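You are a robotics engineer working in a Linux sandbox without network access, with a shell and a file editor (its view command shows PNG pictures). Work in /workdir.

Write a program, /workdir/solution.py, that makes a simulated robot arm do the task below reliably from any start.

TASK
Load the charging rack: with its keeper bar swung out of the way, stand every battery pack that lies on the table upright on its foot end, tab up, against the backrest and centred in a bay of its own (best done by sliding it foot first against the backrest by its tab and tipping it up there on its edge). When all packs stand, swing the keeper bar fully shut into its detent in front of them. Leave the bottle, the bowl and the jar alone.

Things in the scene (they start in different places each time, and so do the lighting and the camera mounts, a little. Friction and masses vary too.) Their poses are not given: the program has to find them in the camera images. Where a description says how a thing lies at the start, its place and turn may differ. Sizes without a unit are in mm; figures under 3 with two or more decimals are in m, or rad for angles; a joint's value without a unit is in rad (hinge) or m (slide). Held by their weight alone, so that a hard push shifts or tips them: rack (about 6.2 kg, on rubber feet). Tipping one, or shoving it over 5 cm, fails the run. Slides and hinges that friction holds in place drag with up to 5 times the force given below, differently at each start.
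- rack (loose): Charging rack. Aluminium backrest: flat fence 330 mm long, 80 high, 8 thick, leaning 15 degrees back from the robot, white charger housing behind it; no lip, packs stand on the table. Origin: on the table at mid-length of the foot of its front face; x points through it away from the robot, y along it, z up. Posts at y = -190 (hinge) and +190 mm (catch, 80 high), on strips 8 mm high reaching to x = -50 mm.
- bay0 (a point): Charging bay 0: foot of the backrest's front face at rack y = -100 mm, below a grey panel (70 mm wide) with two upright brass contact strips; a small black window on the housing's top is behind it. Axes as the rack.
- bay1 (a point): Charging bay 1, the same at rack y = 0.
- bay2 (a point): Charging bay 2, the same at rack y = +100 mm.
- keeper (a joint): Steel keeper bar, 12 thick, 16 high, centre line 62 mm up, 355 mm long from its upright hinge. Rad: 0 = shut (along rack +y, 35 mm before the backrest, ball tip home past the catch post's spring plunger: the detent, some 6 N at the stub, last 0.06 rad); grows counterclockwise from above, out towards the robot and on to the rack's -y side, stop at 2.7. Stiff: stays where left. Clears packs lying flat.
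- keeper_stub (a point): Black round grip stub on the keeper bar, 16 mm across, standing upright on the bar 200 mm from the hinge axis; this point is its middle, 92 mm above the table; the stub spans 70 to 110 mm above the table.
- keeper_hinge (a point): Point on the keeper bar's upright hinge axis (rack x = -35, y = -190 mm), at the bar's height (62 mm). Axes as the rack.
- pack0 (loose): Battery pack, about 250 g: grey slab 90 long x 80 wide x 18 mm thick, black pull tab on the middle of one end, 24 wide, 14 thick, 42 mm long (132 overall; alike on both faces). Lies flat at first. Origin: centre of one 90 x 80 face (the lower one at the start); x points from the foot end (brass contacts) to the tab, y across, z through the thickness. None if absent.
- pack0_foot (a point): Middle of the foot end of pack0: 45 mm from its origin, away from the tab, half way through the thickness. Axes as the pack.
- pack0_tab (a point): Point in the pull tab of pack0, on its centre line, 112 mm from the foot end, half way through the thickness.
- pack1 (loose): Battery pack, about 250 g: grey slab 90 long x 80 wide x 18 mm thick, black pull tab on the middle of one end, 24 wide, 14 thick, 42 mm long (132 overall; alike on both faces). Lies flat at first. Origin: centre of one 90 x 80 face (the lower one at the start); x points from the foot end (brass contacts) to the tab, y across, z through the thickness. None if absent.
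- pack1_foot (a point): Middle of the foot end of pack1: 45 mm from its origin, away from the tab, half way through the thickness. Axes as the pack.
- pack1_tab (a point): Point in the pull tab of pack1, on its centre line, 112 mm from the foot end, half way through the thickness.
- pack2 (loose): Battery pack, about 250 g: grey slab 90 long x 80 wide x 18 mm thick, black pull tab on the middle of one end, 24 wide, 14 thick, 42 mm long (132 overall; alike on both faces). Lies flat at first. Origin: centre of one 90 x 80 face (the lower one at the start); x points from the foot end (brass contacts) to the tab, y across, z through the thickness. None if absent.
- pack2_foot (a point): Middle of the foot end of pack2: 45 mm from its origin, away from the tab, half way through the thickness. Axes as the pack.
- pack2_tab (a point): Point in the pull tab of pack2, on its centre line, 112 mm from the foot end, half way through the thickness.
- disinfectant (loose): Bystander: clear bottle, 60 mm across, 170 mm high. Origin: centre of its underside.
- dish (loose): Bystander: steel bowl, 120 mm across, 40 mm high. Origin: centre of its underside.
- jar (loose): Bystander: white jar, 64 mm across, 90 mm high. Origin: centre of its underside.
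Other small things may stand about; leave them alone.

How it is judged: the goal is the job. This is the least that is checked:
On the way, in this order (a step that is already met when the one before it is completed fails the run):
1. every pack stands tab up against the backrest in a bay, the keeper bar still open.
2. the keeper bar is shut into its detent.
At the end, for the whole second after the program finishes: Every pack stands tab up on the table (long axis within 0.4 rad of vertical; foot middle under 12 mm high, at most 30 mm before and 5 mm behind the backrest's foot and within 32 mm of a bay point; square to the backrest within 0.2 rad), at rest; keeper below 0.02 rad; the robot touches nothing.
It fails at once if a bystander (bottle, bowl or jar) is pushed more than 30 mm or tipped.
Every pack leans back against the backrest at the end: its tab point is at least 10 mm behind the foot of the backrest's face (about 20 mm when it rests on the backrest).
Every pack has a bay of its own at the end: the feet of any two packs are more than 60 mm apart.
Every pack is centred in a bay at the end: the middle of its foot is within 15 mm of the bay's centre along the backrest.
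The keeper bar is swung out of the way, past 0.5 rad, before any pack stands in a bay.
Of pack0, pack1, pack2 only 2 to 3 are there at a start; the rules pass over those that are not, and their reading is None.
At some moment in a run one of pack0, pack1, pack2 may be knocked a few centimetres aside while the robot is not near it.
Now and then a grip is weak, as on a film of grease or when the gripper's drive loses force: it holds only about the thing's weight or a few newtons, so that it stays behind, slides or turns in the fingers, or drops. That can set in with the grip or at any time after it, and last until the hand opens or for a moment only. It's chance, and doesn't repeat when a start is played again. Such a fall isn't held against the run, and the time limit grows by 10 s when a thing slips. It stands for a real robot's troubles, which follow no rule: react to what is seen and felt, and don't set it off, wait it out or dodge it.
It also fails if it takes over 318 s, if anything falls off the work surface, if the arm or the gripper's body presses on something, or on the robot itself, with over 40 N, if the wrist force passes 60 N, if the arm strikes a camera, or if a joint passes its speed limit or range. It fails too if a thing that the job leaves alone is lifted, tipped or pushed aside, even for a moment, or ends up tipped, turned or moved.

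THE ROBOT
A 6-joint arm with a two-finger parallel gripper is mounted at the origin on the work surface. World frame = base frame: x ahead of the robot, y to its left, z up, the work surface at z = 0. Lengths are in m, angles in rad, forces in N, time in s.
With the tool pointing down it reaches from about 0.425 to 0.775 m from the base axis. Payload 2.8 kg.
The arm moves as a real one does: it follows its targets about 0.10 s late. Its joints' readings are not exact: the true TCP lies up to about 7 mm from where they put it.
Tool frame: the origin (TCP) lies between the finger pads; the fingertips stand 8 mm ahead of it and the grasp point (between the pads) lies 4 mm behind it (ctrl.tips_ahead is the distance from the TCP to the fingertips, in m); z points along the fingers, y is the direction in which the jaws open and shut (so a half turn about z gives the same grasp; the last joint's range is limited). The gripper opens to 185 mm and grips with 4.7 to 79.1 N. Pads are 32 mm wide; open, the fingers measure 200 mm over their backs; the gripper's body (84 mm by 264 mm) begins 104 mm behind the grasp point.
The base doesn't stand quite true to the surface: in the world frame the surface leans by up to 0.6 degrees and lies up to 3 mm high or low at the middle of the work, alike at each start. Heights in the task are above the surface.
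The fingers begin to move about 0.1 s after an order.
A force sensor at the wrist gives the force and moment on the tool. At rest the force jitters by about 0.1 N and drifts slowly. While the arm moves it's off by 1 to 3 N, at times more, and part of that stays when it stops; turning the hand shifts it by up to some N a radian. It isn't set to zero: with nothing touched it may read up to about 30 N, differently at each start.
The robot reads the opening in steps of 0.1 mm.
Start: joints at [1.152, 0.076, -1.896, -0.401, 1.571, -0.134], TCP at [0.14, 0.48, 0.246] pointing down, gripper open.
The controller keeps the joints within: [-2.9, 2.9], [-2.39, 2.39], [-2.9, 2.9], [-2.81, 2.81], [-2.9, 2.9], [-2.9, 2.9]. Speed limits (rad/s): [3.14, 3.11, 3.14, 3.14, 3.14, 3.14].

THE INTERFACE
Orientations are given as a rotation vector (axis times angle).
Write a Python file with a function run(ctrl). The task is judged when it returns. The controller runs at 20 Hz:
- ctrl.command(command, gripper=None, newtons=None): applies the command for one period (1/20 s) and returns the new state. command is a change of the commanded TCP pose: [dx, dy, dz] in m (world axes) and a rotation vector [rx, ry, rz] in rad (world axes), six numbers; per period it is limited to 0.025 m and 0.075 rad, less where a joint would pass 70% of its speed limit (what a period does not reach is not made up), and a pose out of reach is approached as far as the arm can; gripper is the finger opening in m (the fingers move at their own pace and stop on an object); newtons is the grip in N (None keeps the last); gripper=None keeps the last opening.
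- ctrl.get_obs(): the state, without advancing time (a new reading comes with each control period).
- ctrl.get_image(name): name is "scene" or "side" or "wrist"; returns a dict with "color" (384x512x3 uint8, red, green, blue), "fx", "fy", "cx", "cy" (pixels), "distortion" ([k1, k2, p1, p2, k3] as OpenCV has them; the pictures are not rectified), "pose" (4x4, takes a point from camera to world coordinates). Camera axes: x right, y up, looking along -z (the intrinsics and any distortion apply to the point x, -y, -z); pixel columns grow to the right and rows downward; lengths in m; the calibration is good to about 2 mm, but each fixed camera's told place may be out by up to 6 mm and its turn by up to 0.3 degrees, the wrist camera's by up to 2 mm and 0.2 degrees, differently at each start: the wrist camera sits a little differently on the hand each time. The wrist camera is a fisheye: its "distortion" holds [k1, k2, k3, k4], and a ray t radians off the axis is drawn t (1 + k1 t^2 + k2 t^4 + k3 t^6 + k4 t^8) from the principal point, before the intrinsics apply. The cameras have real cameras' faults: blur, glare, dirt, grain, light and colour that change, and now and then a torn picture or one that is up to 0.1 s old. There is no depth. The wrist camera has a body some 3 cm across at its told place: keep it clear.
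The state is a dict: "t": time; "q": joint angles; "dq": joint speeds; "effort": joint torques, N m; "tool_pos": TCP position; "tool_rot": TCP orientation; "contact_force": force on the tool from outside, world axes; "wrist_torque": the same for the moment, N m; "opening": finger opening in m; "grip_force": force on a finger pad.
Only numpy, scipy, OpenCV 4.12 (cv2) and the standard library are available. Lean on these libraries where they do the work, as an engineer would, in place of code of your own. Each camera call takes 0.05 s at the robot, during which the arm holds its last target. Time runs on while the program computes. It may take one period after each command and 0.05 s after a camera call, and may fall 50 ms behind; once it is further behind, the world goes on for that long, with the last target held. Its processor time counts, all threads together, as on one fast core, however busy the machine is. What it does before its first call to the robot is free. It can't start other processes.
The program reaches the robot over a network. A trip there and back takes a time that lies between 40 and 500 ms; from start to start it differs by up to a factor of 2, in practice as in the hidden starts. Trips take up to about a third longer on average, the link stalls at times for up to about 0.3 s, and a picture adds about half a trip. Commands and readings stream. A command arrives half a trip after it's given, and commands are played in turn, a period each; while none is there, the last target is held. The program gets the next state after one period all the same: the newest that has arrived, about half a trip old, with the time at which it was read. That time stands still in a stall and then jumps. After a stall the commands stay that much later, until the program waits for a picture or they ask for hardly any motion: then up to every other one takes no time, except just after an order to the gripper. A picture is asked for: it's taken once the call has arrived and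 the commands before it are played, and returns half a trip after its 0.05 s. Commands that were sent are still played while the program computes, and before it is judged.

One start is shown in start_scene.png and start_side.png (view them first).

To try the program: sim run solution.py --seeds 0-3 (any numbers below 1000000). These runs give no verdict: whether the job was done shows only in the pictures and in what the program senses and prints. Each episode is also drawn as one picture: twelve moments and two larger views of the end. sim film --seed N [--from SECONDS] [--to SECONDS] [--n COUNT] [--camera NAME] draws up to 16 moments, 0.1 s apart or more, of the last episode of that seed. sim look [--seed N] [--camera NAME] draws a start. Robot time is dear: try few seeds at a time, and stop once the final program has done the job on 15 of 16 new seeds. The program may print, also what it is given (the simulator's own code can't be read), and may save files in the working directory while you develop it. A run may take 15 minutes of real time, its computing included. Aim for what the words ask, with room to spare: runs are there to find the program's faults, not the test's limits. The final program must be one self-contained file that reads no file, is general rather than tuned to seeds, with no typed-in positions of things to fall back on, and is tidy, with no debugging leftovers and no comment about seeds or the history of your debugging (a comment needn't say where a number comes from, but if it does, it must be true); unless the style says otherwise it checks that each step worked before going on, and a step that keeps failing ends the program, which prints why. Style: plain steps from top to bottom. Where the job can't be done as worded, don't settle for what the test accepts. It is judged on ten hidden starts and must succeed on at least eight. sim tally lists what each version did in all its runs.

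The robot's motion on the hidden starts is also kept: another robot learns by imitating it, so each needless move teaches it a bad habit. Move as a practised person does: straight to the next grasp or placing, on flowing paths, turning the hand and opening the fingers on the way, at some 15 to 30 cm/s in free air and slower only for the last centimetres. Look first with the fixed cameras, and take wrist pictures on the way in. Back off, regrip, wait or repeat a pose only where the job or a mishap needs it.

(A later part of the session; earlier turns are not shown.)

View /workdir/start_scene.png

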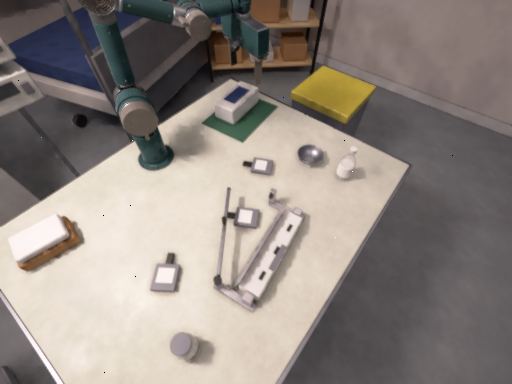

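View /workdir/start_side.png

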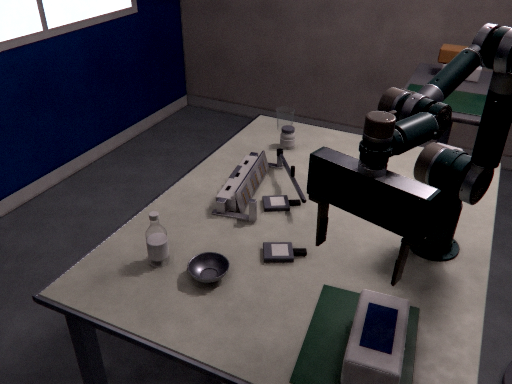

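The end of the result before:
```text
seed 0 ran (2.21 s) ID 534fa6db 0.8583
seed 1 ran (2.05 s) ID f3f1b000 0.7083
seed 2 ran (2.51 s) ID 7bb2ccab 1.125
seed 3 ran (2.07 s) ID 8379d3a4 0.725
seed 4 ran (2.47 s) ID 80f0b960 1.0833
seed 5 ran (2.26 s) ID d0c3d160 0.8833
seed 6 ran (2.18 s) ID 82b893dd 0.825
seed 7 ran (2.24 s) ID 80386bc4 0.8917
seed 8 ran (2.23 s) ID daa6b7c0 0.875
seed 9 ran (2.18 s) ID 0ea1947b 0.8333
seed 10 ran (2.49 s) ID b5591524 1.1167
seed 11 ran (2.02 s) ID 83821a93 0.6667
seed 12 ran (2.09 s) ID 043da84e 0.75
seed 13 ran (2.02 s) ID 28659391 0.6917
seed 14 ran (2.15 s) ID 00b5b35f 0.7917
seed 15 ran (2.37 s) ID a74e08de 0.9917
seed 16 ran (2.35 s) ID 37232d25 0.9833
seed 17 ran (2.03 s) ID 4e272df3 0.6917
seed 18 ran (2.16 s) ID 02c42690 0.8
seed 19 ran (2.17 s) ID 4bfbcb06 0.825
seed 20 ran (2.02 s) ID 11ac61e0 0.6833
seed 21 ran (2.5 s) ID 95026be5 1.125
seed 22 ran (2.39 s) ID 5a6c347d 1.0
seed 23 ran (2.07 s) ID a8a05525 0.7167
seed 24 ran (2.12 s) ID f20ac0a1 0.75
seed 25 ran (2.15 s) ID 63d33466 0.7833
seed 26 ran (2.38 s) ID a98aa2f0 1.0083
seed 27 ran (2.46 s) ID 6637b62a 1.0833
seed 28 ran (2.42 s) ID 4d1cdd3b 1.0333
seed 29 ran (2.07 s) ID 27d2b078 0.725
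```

```bash
cd /workdir; cat > dev/u.py <<'E'
import cv2,numpy as np,pickle
from scipy.spatial.transform import Rotation as R
np.set_printoptions(precision=4,suppress=True,linewidth=160)
def proj(im,P):
    T=im['pose']; c=(P-T[:3,3])@T[:3,:3]; x,y,z=c[...,0],-c[...,1],-c[...,2]; d=im['distortion']
    if len(d)==4:
        r=np.hypot(x,y)+1e-12; t=np.arctan2(r,z); k=t*(1+d[0]*t*t+d[1]*t**4)/r
    else:
        r2=(x*x+y*y)/z/z; k=(1+d[0]*r2+d[1]*r2*r2)/z
    return np.stack([im['fx']*x*k+im['cx'],im['fy']*y*k+im['cy']],-1)
def top(im,z,x0=0.25,x1=0.95,y0=-0.6,y1=0.6,res=0.0025):
    X,Y=np.meshgrid(np.arange(x1,x0,-res),np.arange(y1,y0,-res),indexing='ij')
    uv=proj(im,np.stack([X,Y,X*0+z],-1)).astype(np.float32)
    return cv2.remap(im['color'],uv,None,cv2.INTER_CUBIC)
E
python3 -c "
import sys;sys.path.insert(0,'dev')
from u import *
for nm,rg,c in (('m',range(0,15),0),('m2',range(15,30),0),('m3',range(0,15),1)):
  T=[]
  for s in rg:
    D=pickle.load(open(f'data/fix_{s}.pkl','rb')); t=top(D[c][1],0.018); cv2.putText(t,str(s),(5,20),0,0.7,(255,0,0),2); T.append(t)
  cv2.imwrite(nm+'.png',np.vstack([np.hstack(T[i:i+3]) for i in range(0,15,3)])[...,::-1])
"
```

View /workdir/m.png

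View /workdir/m2.png

View /workdir/m3.png

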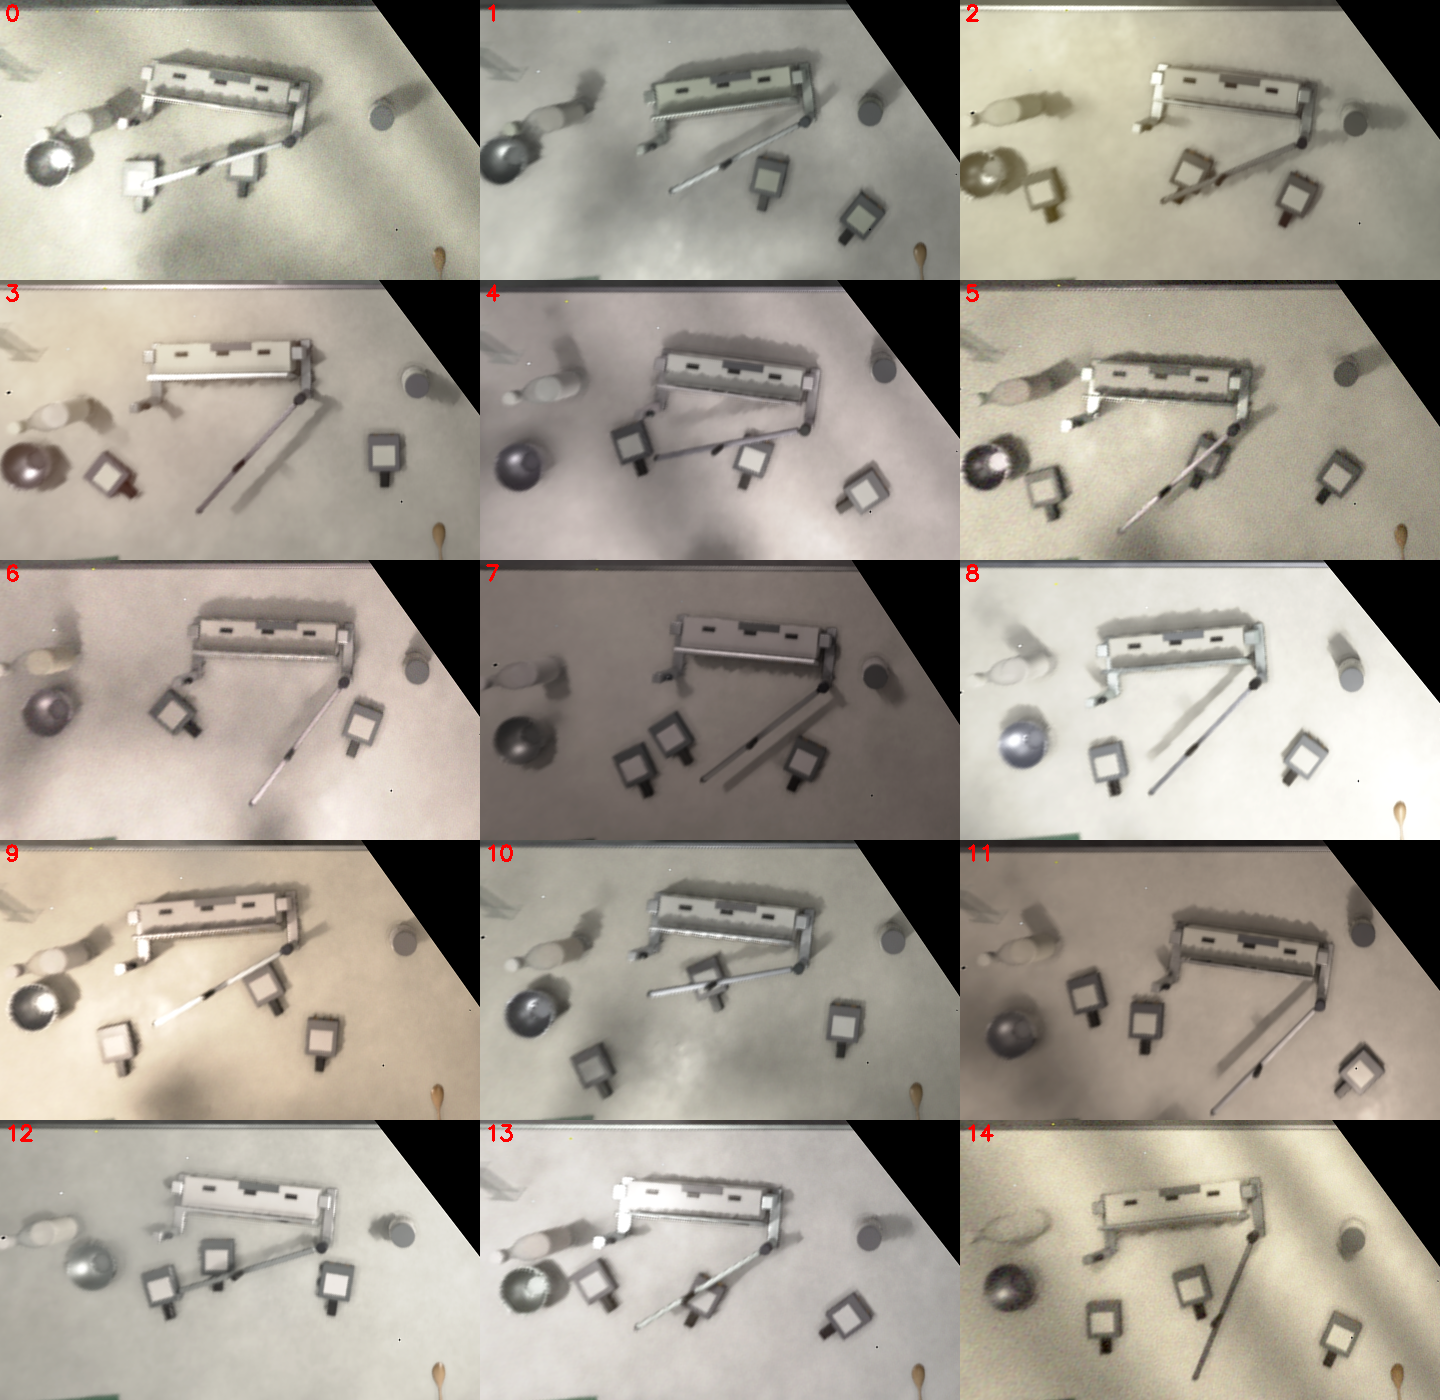

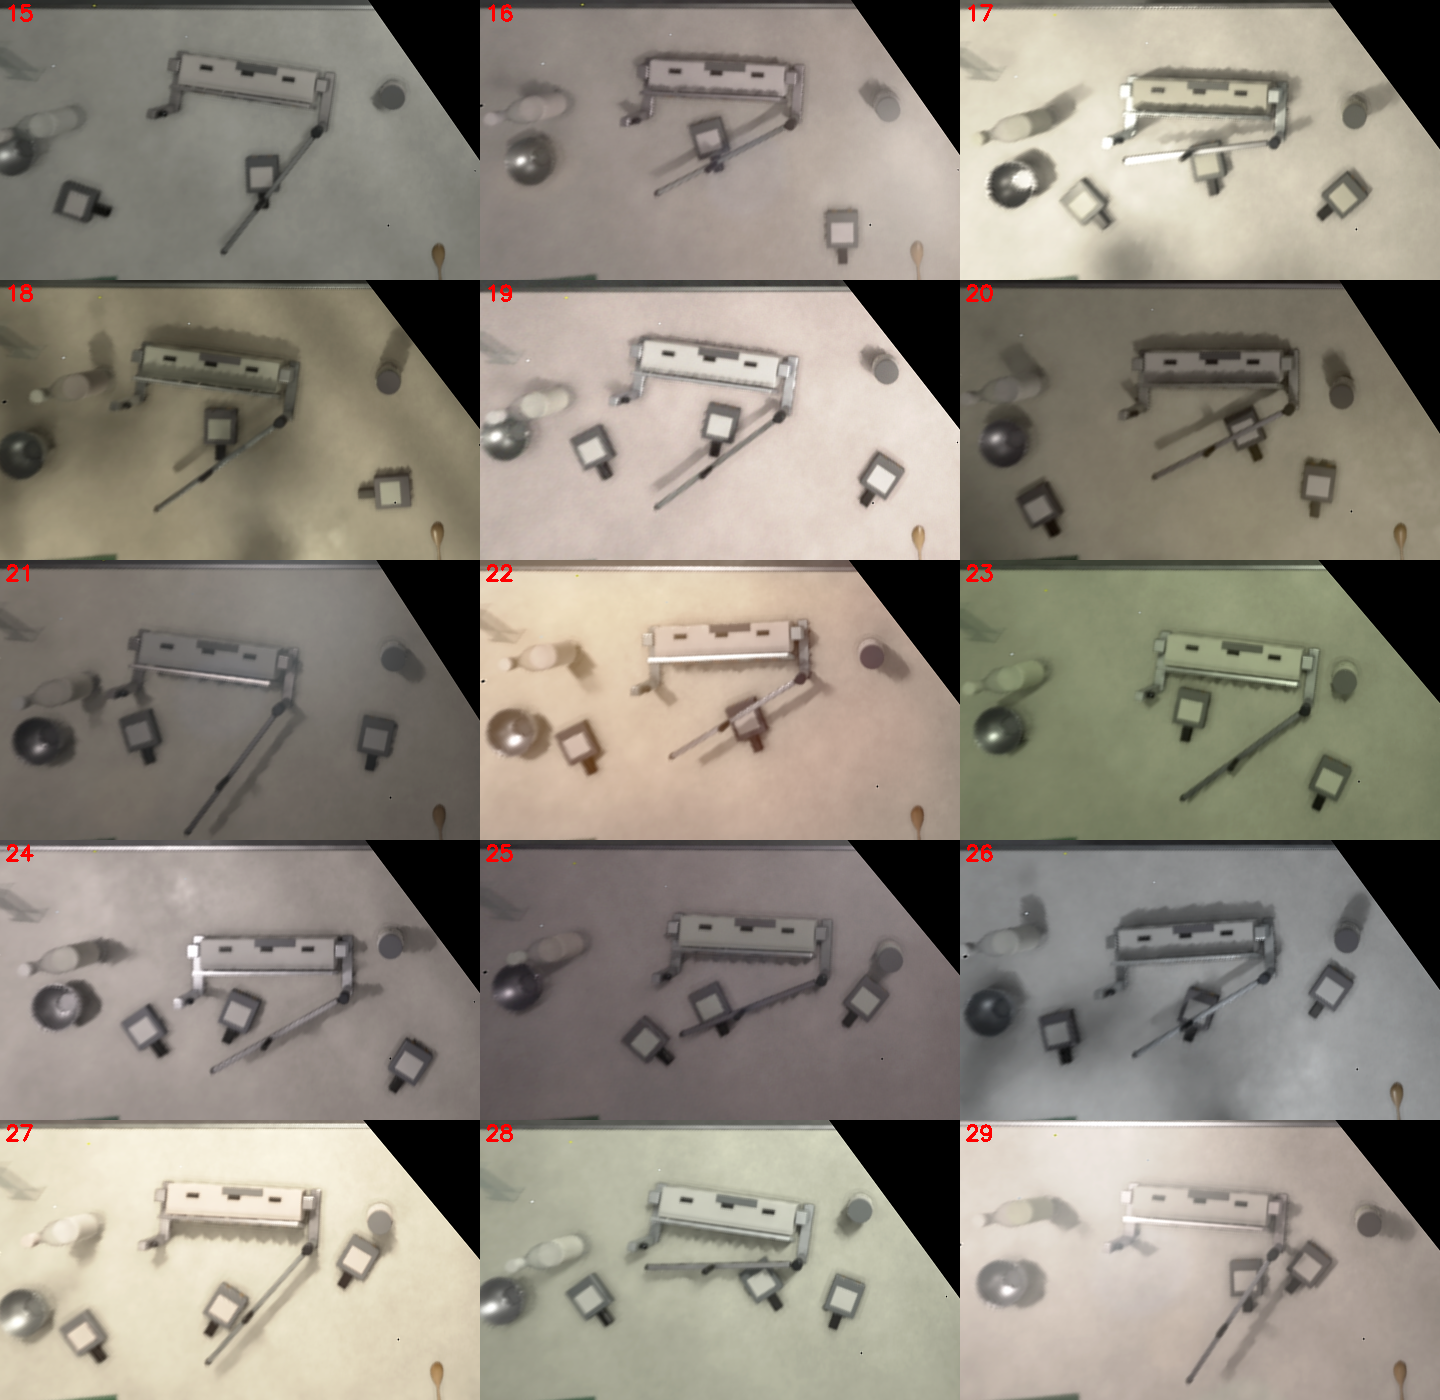

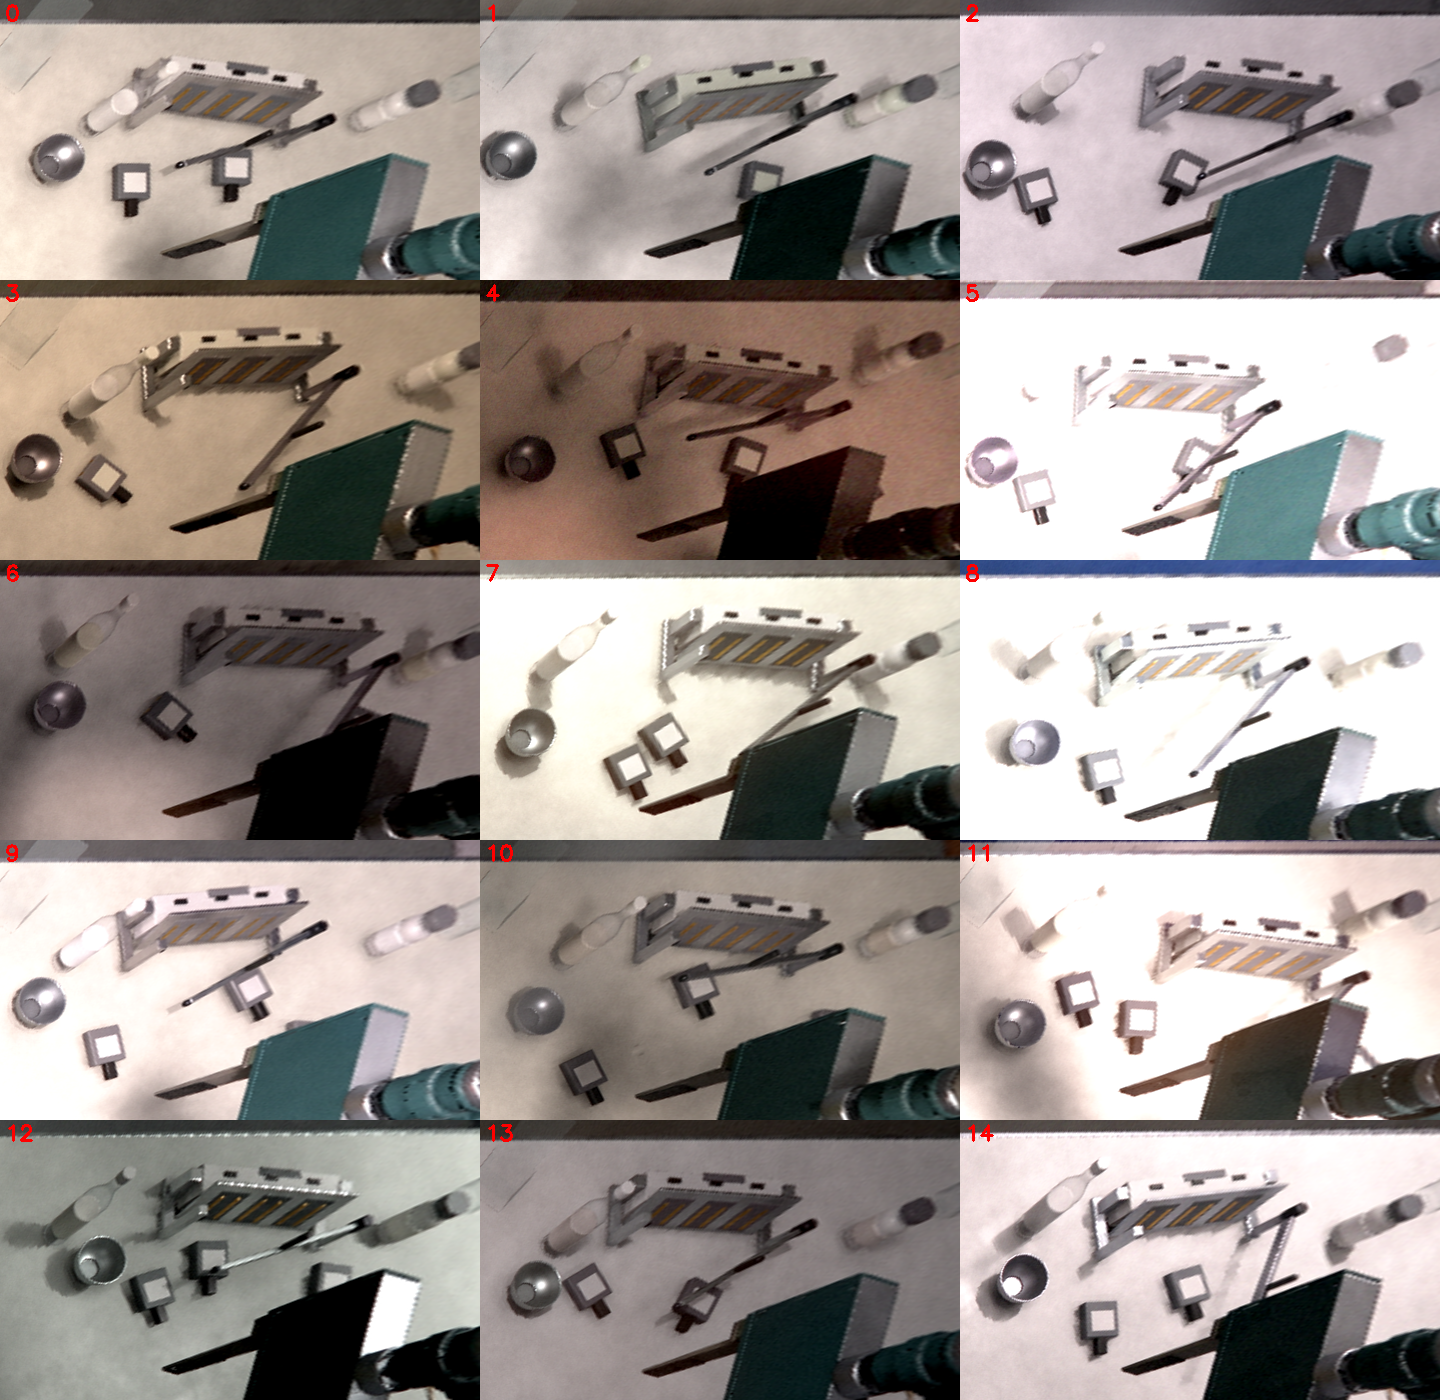

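```bash
cd /workdir; cat > dev/probe3.py <<'E'
import numpy as np, pickle, zlib
from scipy.spatial.transform import Rotation as R
def run(ctrl):
    np.set_printoptions(precision=4,suppress=True)
    o=ctrl.get_obs(); D=[];L=[]
    def shot(n): D.append((n,ctrl.get_image(n),ctrl.get_obs()))
    p=np.array(o['tool_pos']); r=R.from_rotvec(o['tool_rot'])
    def go(p1,r1,T,g=None):
        nonlocal p,r
        N=int(T*20); p0=p.copy(); r0=r; dv=(r1*r0.inv()).as_rotvec()
        for i in range(1,N+1):
            s=i/N; s=s*s*(3-2*s)
            pn=p0+(np.array(p1)-p0)*s; rn=R.from_rotvec(dv*s)*r0
            o=ctrl.command(np.r_[pn-p,(rn*r.inv()).as_rotvec()],gripper=g); p=pn;r=rn; L.append((p.copy(),r.as_rotvec(),o))
        for i in range(8): o=ctrl.command(np.zeros(6)); L.append((p.copy(),r.as_rotvec(),o))
        print(p,o['tool_pos'],o['q'],o['contact_force'])
    def down(a,t=0): return R.from_euler('z',a)*R.from_euler('y',-t)*R.from_euler('x',np.pi)
    go([0.40,0.3,0.15],down(0.7),1.8,0.05); shot('wrist')
    go([0.44,0.33,0.06],down(0.7),0.8); shot('wrist')
    go([0.5,0.2,0.2],down(0.0,0.3),1.2); shot('wrist')
    go([0.62,0.1,0.2],down(0.,0.4),1.0); shot('wrist')
    go([0.68,0.0,0.16],down(0),1.0); shot('wrist'); shot('side'); shot('scene')
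    go([0.62,-0.15,0.18],down(0,0.3),1.0); shot('wrist')
    go([0.5,-0.05,0.16],down(-0.8,0.0),1.2); shot('wrist'); shot('side'); shot('scene')
    pickle.dump((D,L),open('/workdir/data/p3.pkl','wb'))
E
sim run dev/probe3.py --seeds 3; python3 -c "
import sys;sys.path.insert(0,'dev')
from u import *
D,L=pickle.load(open('data/p3.pkl','rb'))
I=[d[1]['color'] for d in D]; I.append(I[0]*0)
cv2.imwrite('m.png',np.vstack([np.hstack(I[i:i+4]) for i in range(0,12,4)])[...,::-1])
"
```

View /workdir/m.png

```text
seed 3: ran (14.43 s)
  peaks (forces smoothed over 0.04 s; joint_speed as a share of its limit): {'wrist_N': 1.49, 'joint_speed': 0.41}
  printed:
    [0.4  0.3  0.15] [0.4001 0.3002 0.151 ] [ 0.5097  0.2373 -2.1136 -0.7822  1.5708 -0.1899] [ 6.6299 -1.2742 -0.0008]
    [0.44 0.33 0.06] [0.4402 0.3298 0.0597] [ 0.5212  0.5632 -2.0524 -1.0448  1.5708 -0.1788] [ 6.5839 -1.0673  0.3959]
    [0.5 0.2 0.2] [0.5003 0.2011 0.2017] [ 0.3026  0.2336 -2.2385 -1.1921  1.4825  0.2889] [ 6.577  -2.0808  0.5534]
    [0.62 0.1  0.2 ] [0.6201 0.1    0.2003] [ 0.0645  0.4525 -2.0532 -1.3352  1.545   0.06  ] [ 6.0407 -2.1346  0.6103]
    [0.68 0.   0.16] [0.6809 0.0014 0.1621] [-0.0969  0.6342 -1.4001 -0.4686  1.5724 -0.0977] [ 6.5583 -1.9926 -0.0657]
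    [ 0.62 -0.15  0.18] [ 0.6204 -0.1506  0.1804] [-0.391   0.475  -1.9324 -1.1163  1.6827 -0.374 ] [ 6.6733 -2.3471  0.5931]
    [ 0.5  -0.05  0.16] [ 0.5007 -0.0503  0.1616] [-0.232   0.2209 -2.0862 -0.7404  1.5685  0.5676] [ 5.5476 -3.3466  0.2582]
seed 3 drawn, picture: /workdir/pics/film_33_3.png
1 run
```

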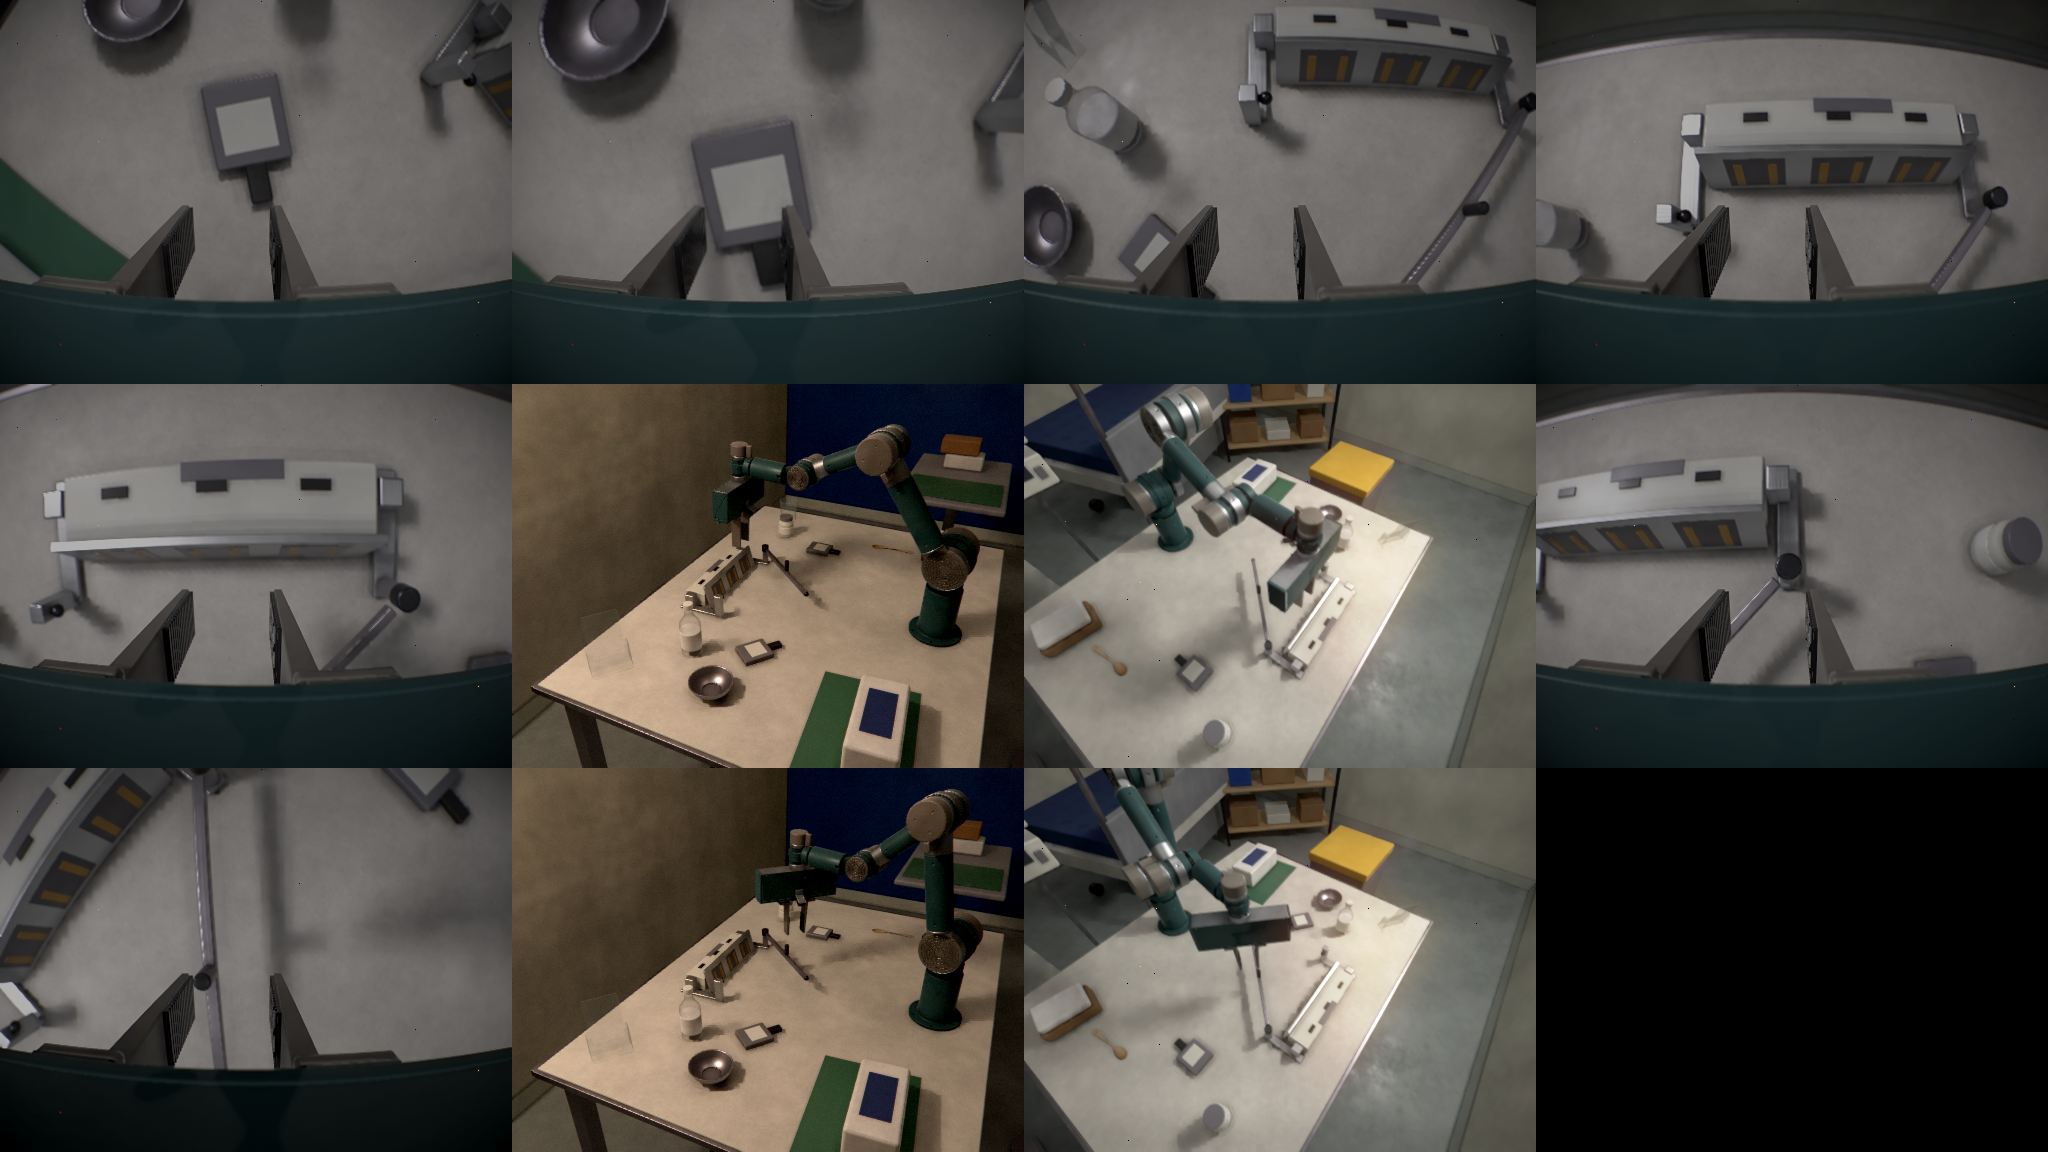

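```bash
cd /workdir; cat > dev/kin.py <<'E'
import sys;sys.path.insert(0,'dev')
from u import *
from scipy.optimize import least_squares
D,L=pickle.load(open('data/p3.pkl','rb'))
Q=np.array([l[2]['q'] for l in L]);P=np.array([l[2]['tool_pos'] for l in L]);Rm=R.from_rotvec([l[2]['tool_rot'] for l in L]).as_matrix()
def fk(x,Q):
    a0,h,l1,l2,o2,o3,d,l3,lt=x
    a=Q[:,1]; b=a-Q[:,2]; c=b+Q[:,3]
    r=a0+l1*np.sin(a+o2)+l2*np.sin(b+o3)+l3*np.sin(c); z=h+l1*np.cos(a+o2)+l2*np.cos(b+o3)+l3*np.cos(c)
    return np.c_[r*np.cos(Q[:,0])-d*np.sin(Q[:,0]),r*np.sin(Q[:,0])+d*np.cos(Q[:,0]),z]+lt*Rm[:,:,2]
s=least_squares(lambda x:(fk(x,Q)-P).ravel(),[0,.2,.4,.3,0,0,.06,.15,.3]);print(s.x,np.abs(s.fun).max())
C=np.array([l[0] for l in L])
for i in range(0,46,2): print(i,round(L[i][2]['t'],3),C[i],P[i]-C[i],L[i][2]['contact_force'],L[i][2]['opening'])
E
python3 dev/kin.py; python3 -c "
import sys;sys.path.insert(0,'dev')
from u import *
D,L=pickle.load(open('data/p3.pkl','rb'))
def z(i,y0,y1): return cv2.resize(np.clip(D[i][1]['color'][y0:y1]*1.6,0,255).astype(np.uint8),None,fx=4,fy=4,interpolation=cv2.INTER_CUBIC)
cv2.imwrite('m.png',np.vstack([z(3,80,250),z(4,60,260)])[...,::-1])
"
```

View /workdir/m.png

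```text
[-0.      0.2636  0.3639  0.2775  0.      0.      0.0668  0.2123  0.2716] 3.885780586188048e-16
0 0.008 [0.1409 0.479  0.2455] [-0.0006  0.0004  0.0002] [6.2809 0.0897 0.5243] 0.184576
2 0.108 [0.1454 0.4759 0.2438] [-0.0051  0.0035  0.0019] [6.2972 0.0197 0.6003] 0.184576
4 0.208 [0.1539 0.47   0.2407] [-0.013   0.0092  0.0052] [5.3295 0.1071 0.5639] 0.179456
6 0.308 [0.1659 0.4617 0.2363] [-0.0201  0.0164  0.0104] [5.9017 0.7718 0.7978] 0.162688
8 0.4 [0.1808 0.4514 0.2308] [-0.0279  0.0214  0.0128] [5.4523 0.4202 0.6012] 0.145664
10 0.508 [0.1982 0.4394 0.2244] [-0.0326  0.0237  0.0135] [ 5.1418 -0.3661  0.6856] 0.12544
12 0.608 [0.2174 0.4261 0.2173] [-0.0369  0.0265  0.015 ] [5.4493 0.3835 0.9926] 0.106624
14 0.708 [0.238  0.4119 0.2097] [-0.0402  0.0289  0.0164] [6.0677 0.0892 0.1578] 0.087808
16 0.808 [0.2593 0.3972 0.2018] [-0.0424  0.0304  0.0175] [ 6.1847  0.3419 -0.8783] 0.068992
18 0.9 [0.2809 0.3822 0.1939] [-0.0452  0.0325  0.0201] [ 6.4775  0.4679 -0.0742] 0.054015999999999995
20 0.992 [0.3023 0.3675 0.186 ] [-0.0469  0.0339  0.0218] [ 6.6703 -0.0983  0.222 ] 0.05056
22 1.1 [0.3229 0.3533 0.1784] [-0.0441  0.0319  0.0207] [ 6.8728 -0.3057 -0.0893] 0.050047999999999995
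24 1.2 [0.3421 0.34   0.1713] [-0.0419  0.0303  0.0198] [ 6.3636 -0.8067 -0.195 ] 0.050047999999999995
26 1.3 [0.3594 0.328  0.165 ] [-0.0386  0.0279  0.0185] [ 6.7974 -0.9368  0.1658] 0.050047999999999995
28 1.408 [0.3744 0.3177 0.1594] [-0.0326  0.0236  0.0162] [ 7.3235 -1.0955 -0.4934] 0.050047999999999995
30 1.5 [0.3864 0.3094 0.155 ] [-0.0285  0.0206  0.0145] [ 6.4928 -0.9791 -0.1003] 0.050047999999999995
32 1.608 [0.3949 0.3035 0.1519] [-0.0217  0.0144  0.0104] [ 6.6193 -1.5154  0.9713] 0.050047999999999995
34 1.708 [0.3994 0.3004 0.1502] [-0.0155  0.0082  0.0058] [ 7.197  -1.7934  0.1131] 0.050047999999999995
36 1.808 [0.4  0.3  0.15] [-0.007   0.0029  0.0024] [ 7.5667 -1.9311 -0.3791] 0.050047999999999995
38 1.9 [0.4  0.3  0.15] [-0.0018  0.0004  0.0009] [ 7.2788 -1.5949 -0.3324] 0.050047999999999995
40 2.0 [0.4  0.3  0.15] [-0.0003  0.      0.0006] [ 6.9638 -1.3214  0.1369] 0.050047999999999995
42 2.1 [0.4  0.3  0.15] [0.     0.0002 0.0009] [ 6.5844 -1.1679 -0.0434] 0.050047999999999995
44 2.417 [0.4004 0.3003 0.149 ] [-0.0002 -0.      0.002 ] [ 6.598  -1.329   0.0753] 0.050047999999999995
```

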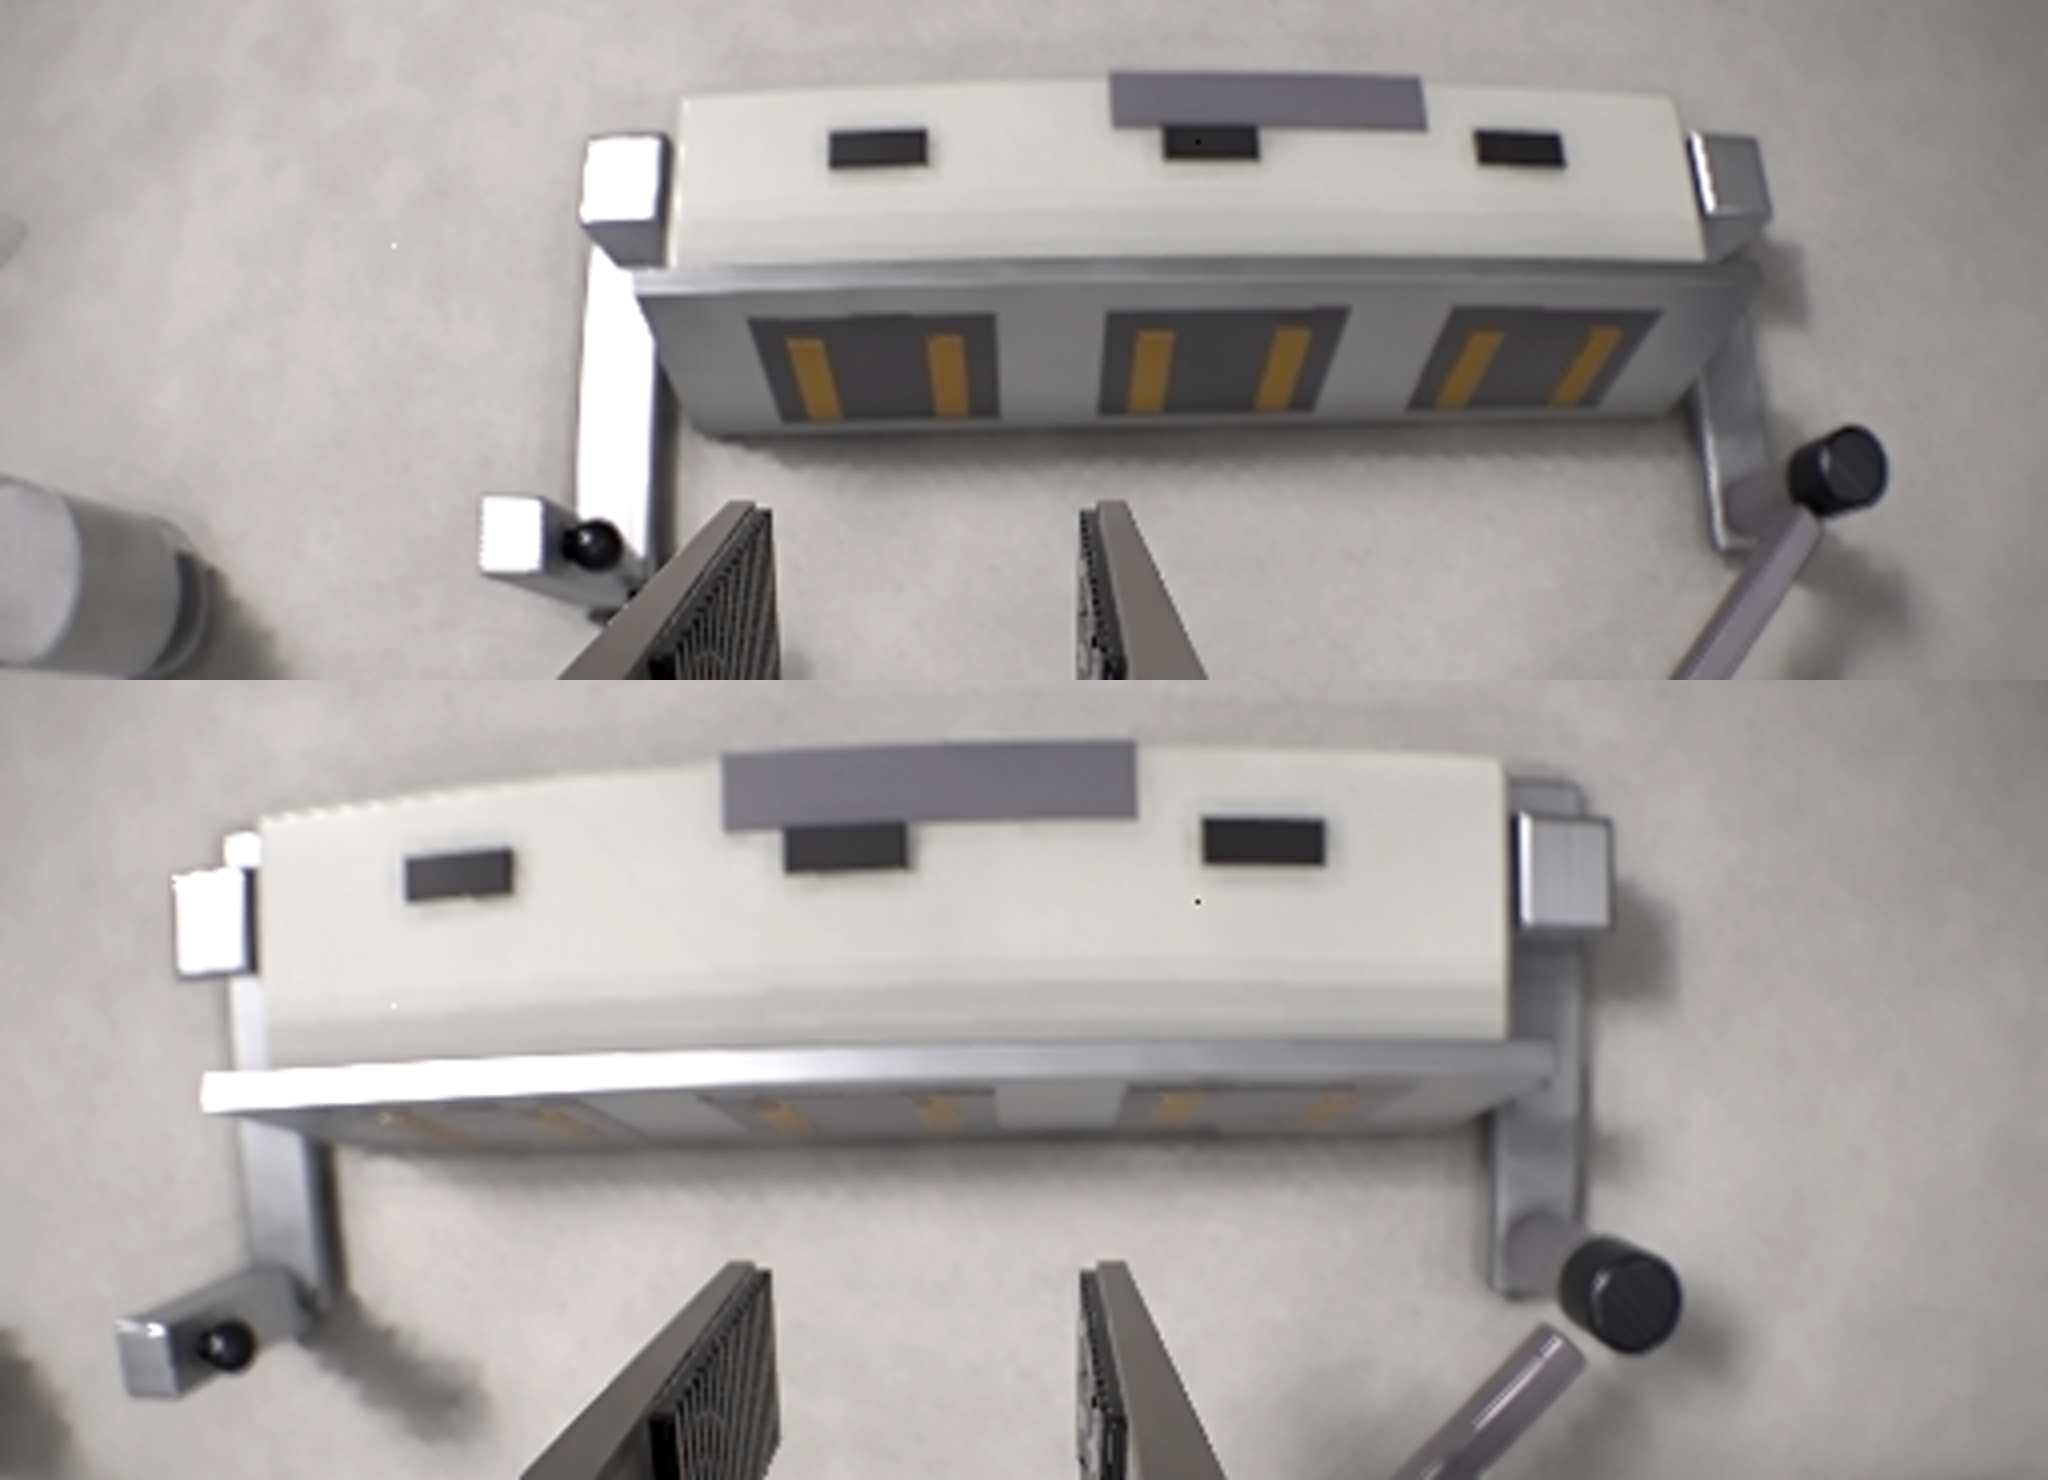

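```bash
cd /workdir; cat > dev/tri.py <<'E'
import sys;sys.path.insert(0,'dev')
from u import *
from scipy.optimize import least_squares
D,L=pickle.load(open('data/p3.pkl','rb'))
A=dict(w2=[(829,131),(927,129),(928,165),(829,168)],w1=[(1164,125),(1258,125),(1260,160),(1164,160)],w0=[(1477,130),(1562,132),(1566,168),(1480,165)],pl=[(1110,72),(1421,75),(1427,131),(1113,127)],br=[(635,295),(1752,288)],hinge=[(1850,463)],ball=[(594,545)],catch=[(512,533)],rear=[(623,178),(1730,173)],hous=[(682,98),(1672,98)])
B=dict(w2=[(405,857),(511,848),(513,893),(406,902)],w1=[(784,825),(907,821),(909,869),(785,873)],w0=[(1203,819),(1324,819),(1325,865),(1203,865)],pl=[(723,753),(1135,740),(1137,817),(724,831)],br=[(203,1112),(1553,1078)],hinge=[(1634,1306)],ball=[(226,1347)],catch=[(147,1358)],rear=[(210,924),(1565,872)],hous=[(260,820),(1503,760)])
a=lambda p:np.array(p)/4-.375+[0,80]; b=lambda p:(np.array(p)-[0,680])/4-.375+[0,60]
X={}
for k in A:
    X[k]=[]
    for p,q in zip(A[k],B[k]):
        s=least_squares(lambda x:np.r_[proj(D[3][1],x)-a(p),proj(D[4][1],x)-b(q)],[.75,0,.05]); X[k].append(s.x)
    X[k]=np.array(X[k])
d=X['w2'].mean(0)-X['w0'].mean(0); yaw=np.arctan2(-d[0],d[1]); Rz=R.from_euler('z',yaw).as_matrix()
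o=X['hinge'][0]-Rz@[-.035,-.19,0]; o[2]=0; print(yaw,o,d)
for k in X: print(k,np.round((X[k]-o)@Rz*1000,1).tolist())
S=dict(p2=[(748,318),(997,313),(1000,418),(781,423)],p1=[(1106,311),(1351,307),(1314,413),(1099,415)],p0=[(1452,310),(1662,311),(1597,407),(1407,411)],b=[(1139,332),(1175,331),(1161,413),(1128,414),(1277,329),(1312,328),(1286,410),(1255,410)],foot=[(1100,430)])
for k in S:
    print(k,[np.round(1000*least_squares(lambda x:proj(D[3][1],o+Rz@[x[1]*.2588,x[0],x[1]*.9659])-a(p),[0,.04]).x,1).tolist() for p in S[k]])
def z(i,x0,y0): return cv2.resize(np.clip(D[i][1]['color'][y0:y0+170,x0:x0+170]*1.6,0,255).astype(np.uint8),None,fx=5,fy=5,interpolation=cv2.INTER_CUBIC)
cv2.imwrite('m.png',np.hstack([z(0,160,55),z(1,160,115)])[...,::-1])
E
python3 dev/tri.py
```

View /workdir/m.png

```text
0.0194623479910905 [0.6943 0.0284 0.    ] [-0.0039  0.2005  0.0003]
w2 [[79.5, 112.9, 43.3], [79.2, 83.1, 42.5], [67.6, 83.0, 42.1], [67.7, 112.9, 43.1]]
w1 [[79.5, 12.2, 42.7], [79.4, -17.1, 42.3], [67.9, -17.2, 41.6], [68.0, 12.6, 42.1]]
w0 [[78.8, -87.5, 43.7], [79.3, -117.0, 43.9], [68.2, -117.9, 40.7], [67.7, -87.6, 41.6]]
pl [[98.5, 27.5, 40.7], [98.2, -71.7, 42.1], [79.5, -72.0, 39.9], [79.1, 27.4, 41.9]]
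br [[20.1, 161.4, 74.8], [19.9, -166.3, 68.8]]
hinge [[-35.0, -190.0, 74.8]]
ball [[-46.5, 175.1, 60.3]]
catch [[-45.1, 193.6, 75.2]]
rear [[68.1, 177.4, 41.9], [68.8, -180.9, 41.4]]
hous [[95.0, 160.5, 39.7], [97.1, -165.7, 37.1]]
p2 [[131.8, 61.9], [62.5, 60.8], [63.0, -4.0], [133.4, -4.1]]
p1 [[32.5, 60.8], [-36.7, 61.8], [-38.6, -4.7], [31.5, -3.3]]
p0 [[-67.4, 60.1], [-136.3, 60.5], [-139.5, -3.5], [-70.2, -4.4]]
b [[22.5, 49.0], [12.2, 49.2], [11.7, -2.7], [22.3, -3.0], [-17.3, 49.7], [-27.5, 50.1], [-28.8, -2.2], [-18.6, -1.8]]
foot [[30.7, -14.2]]
```

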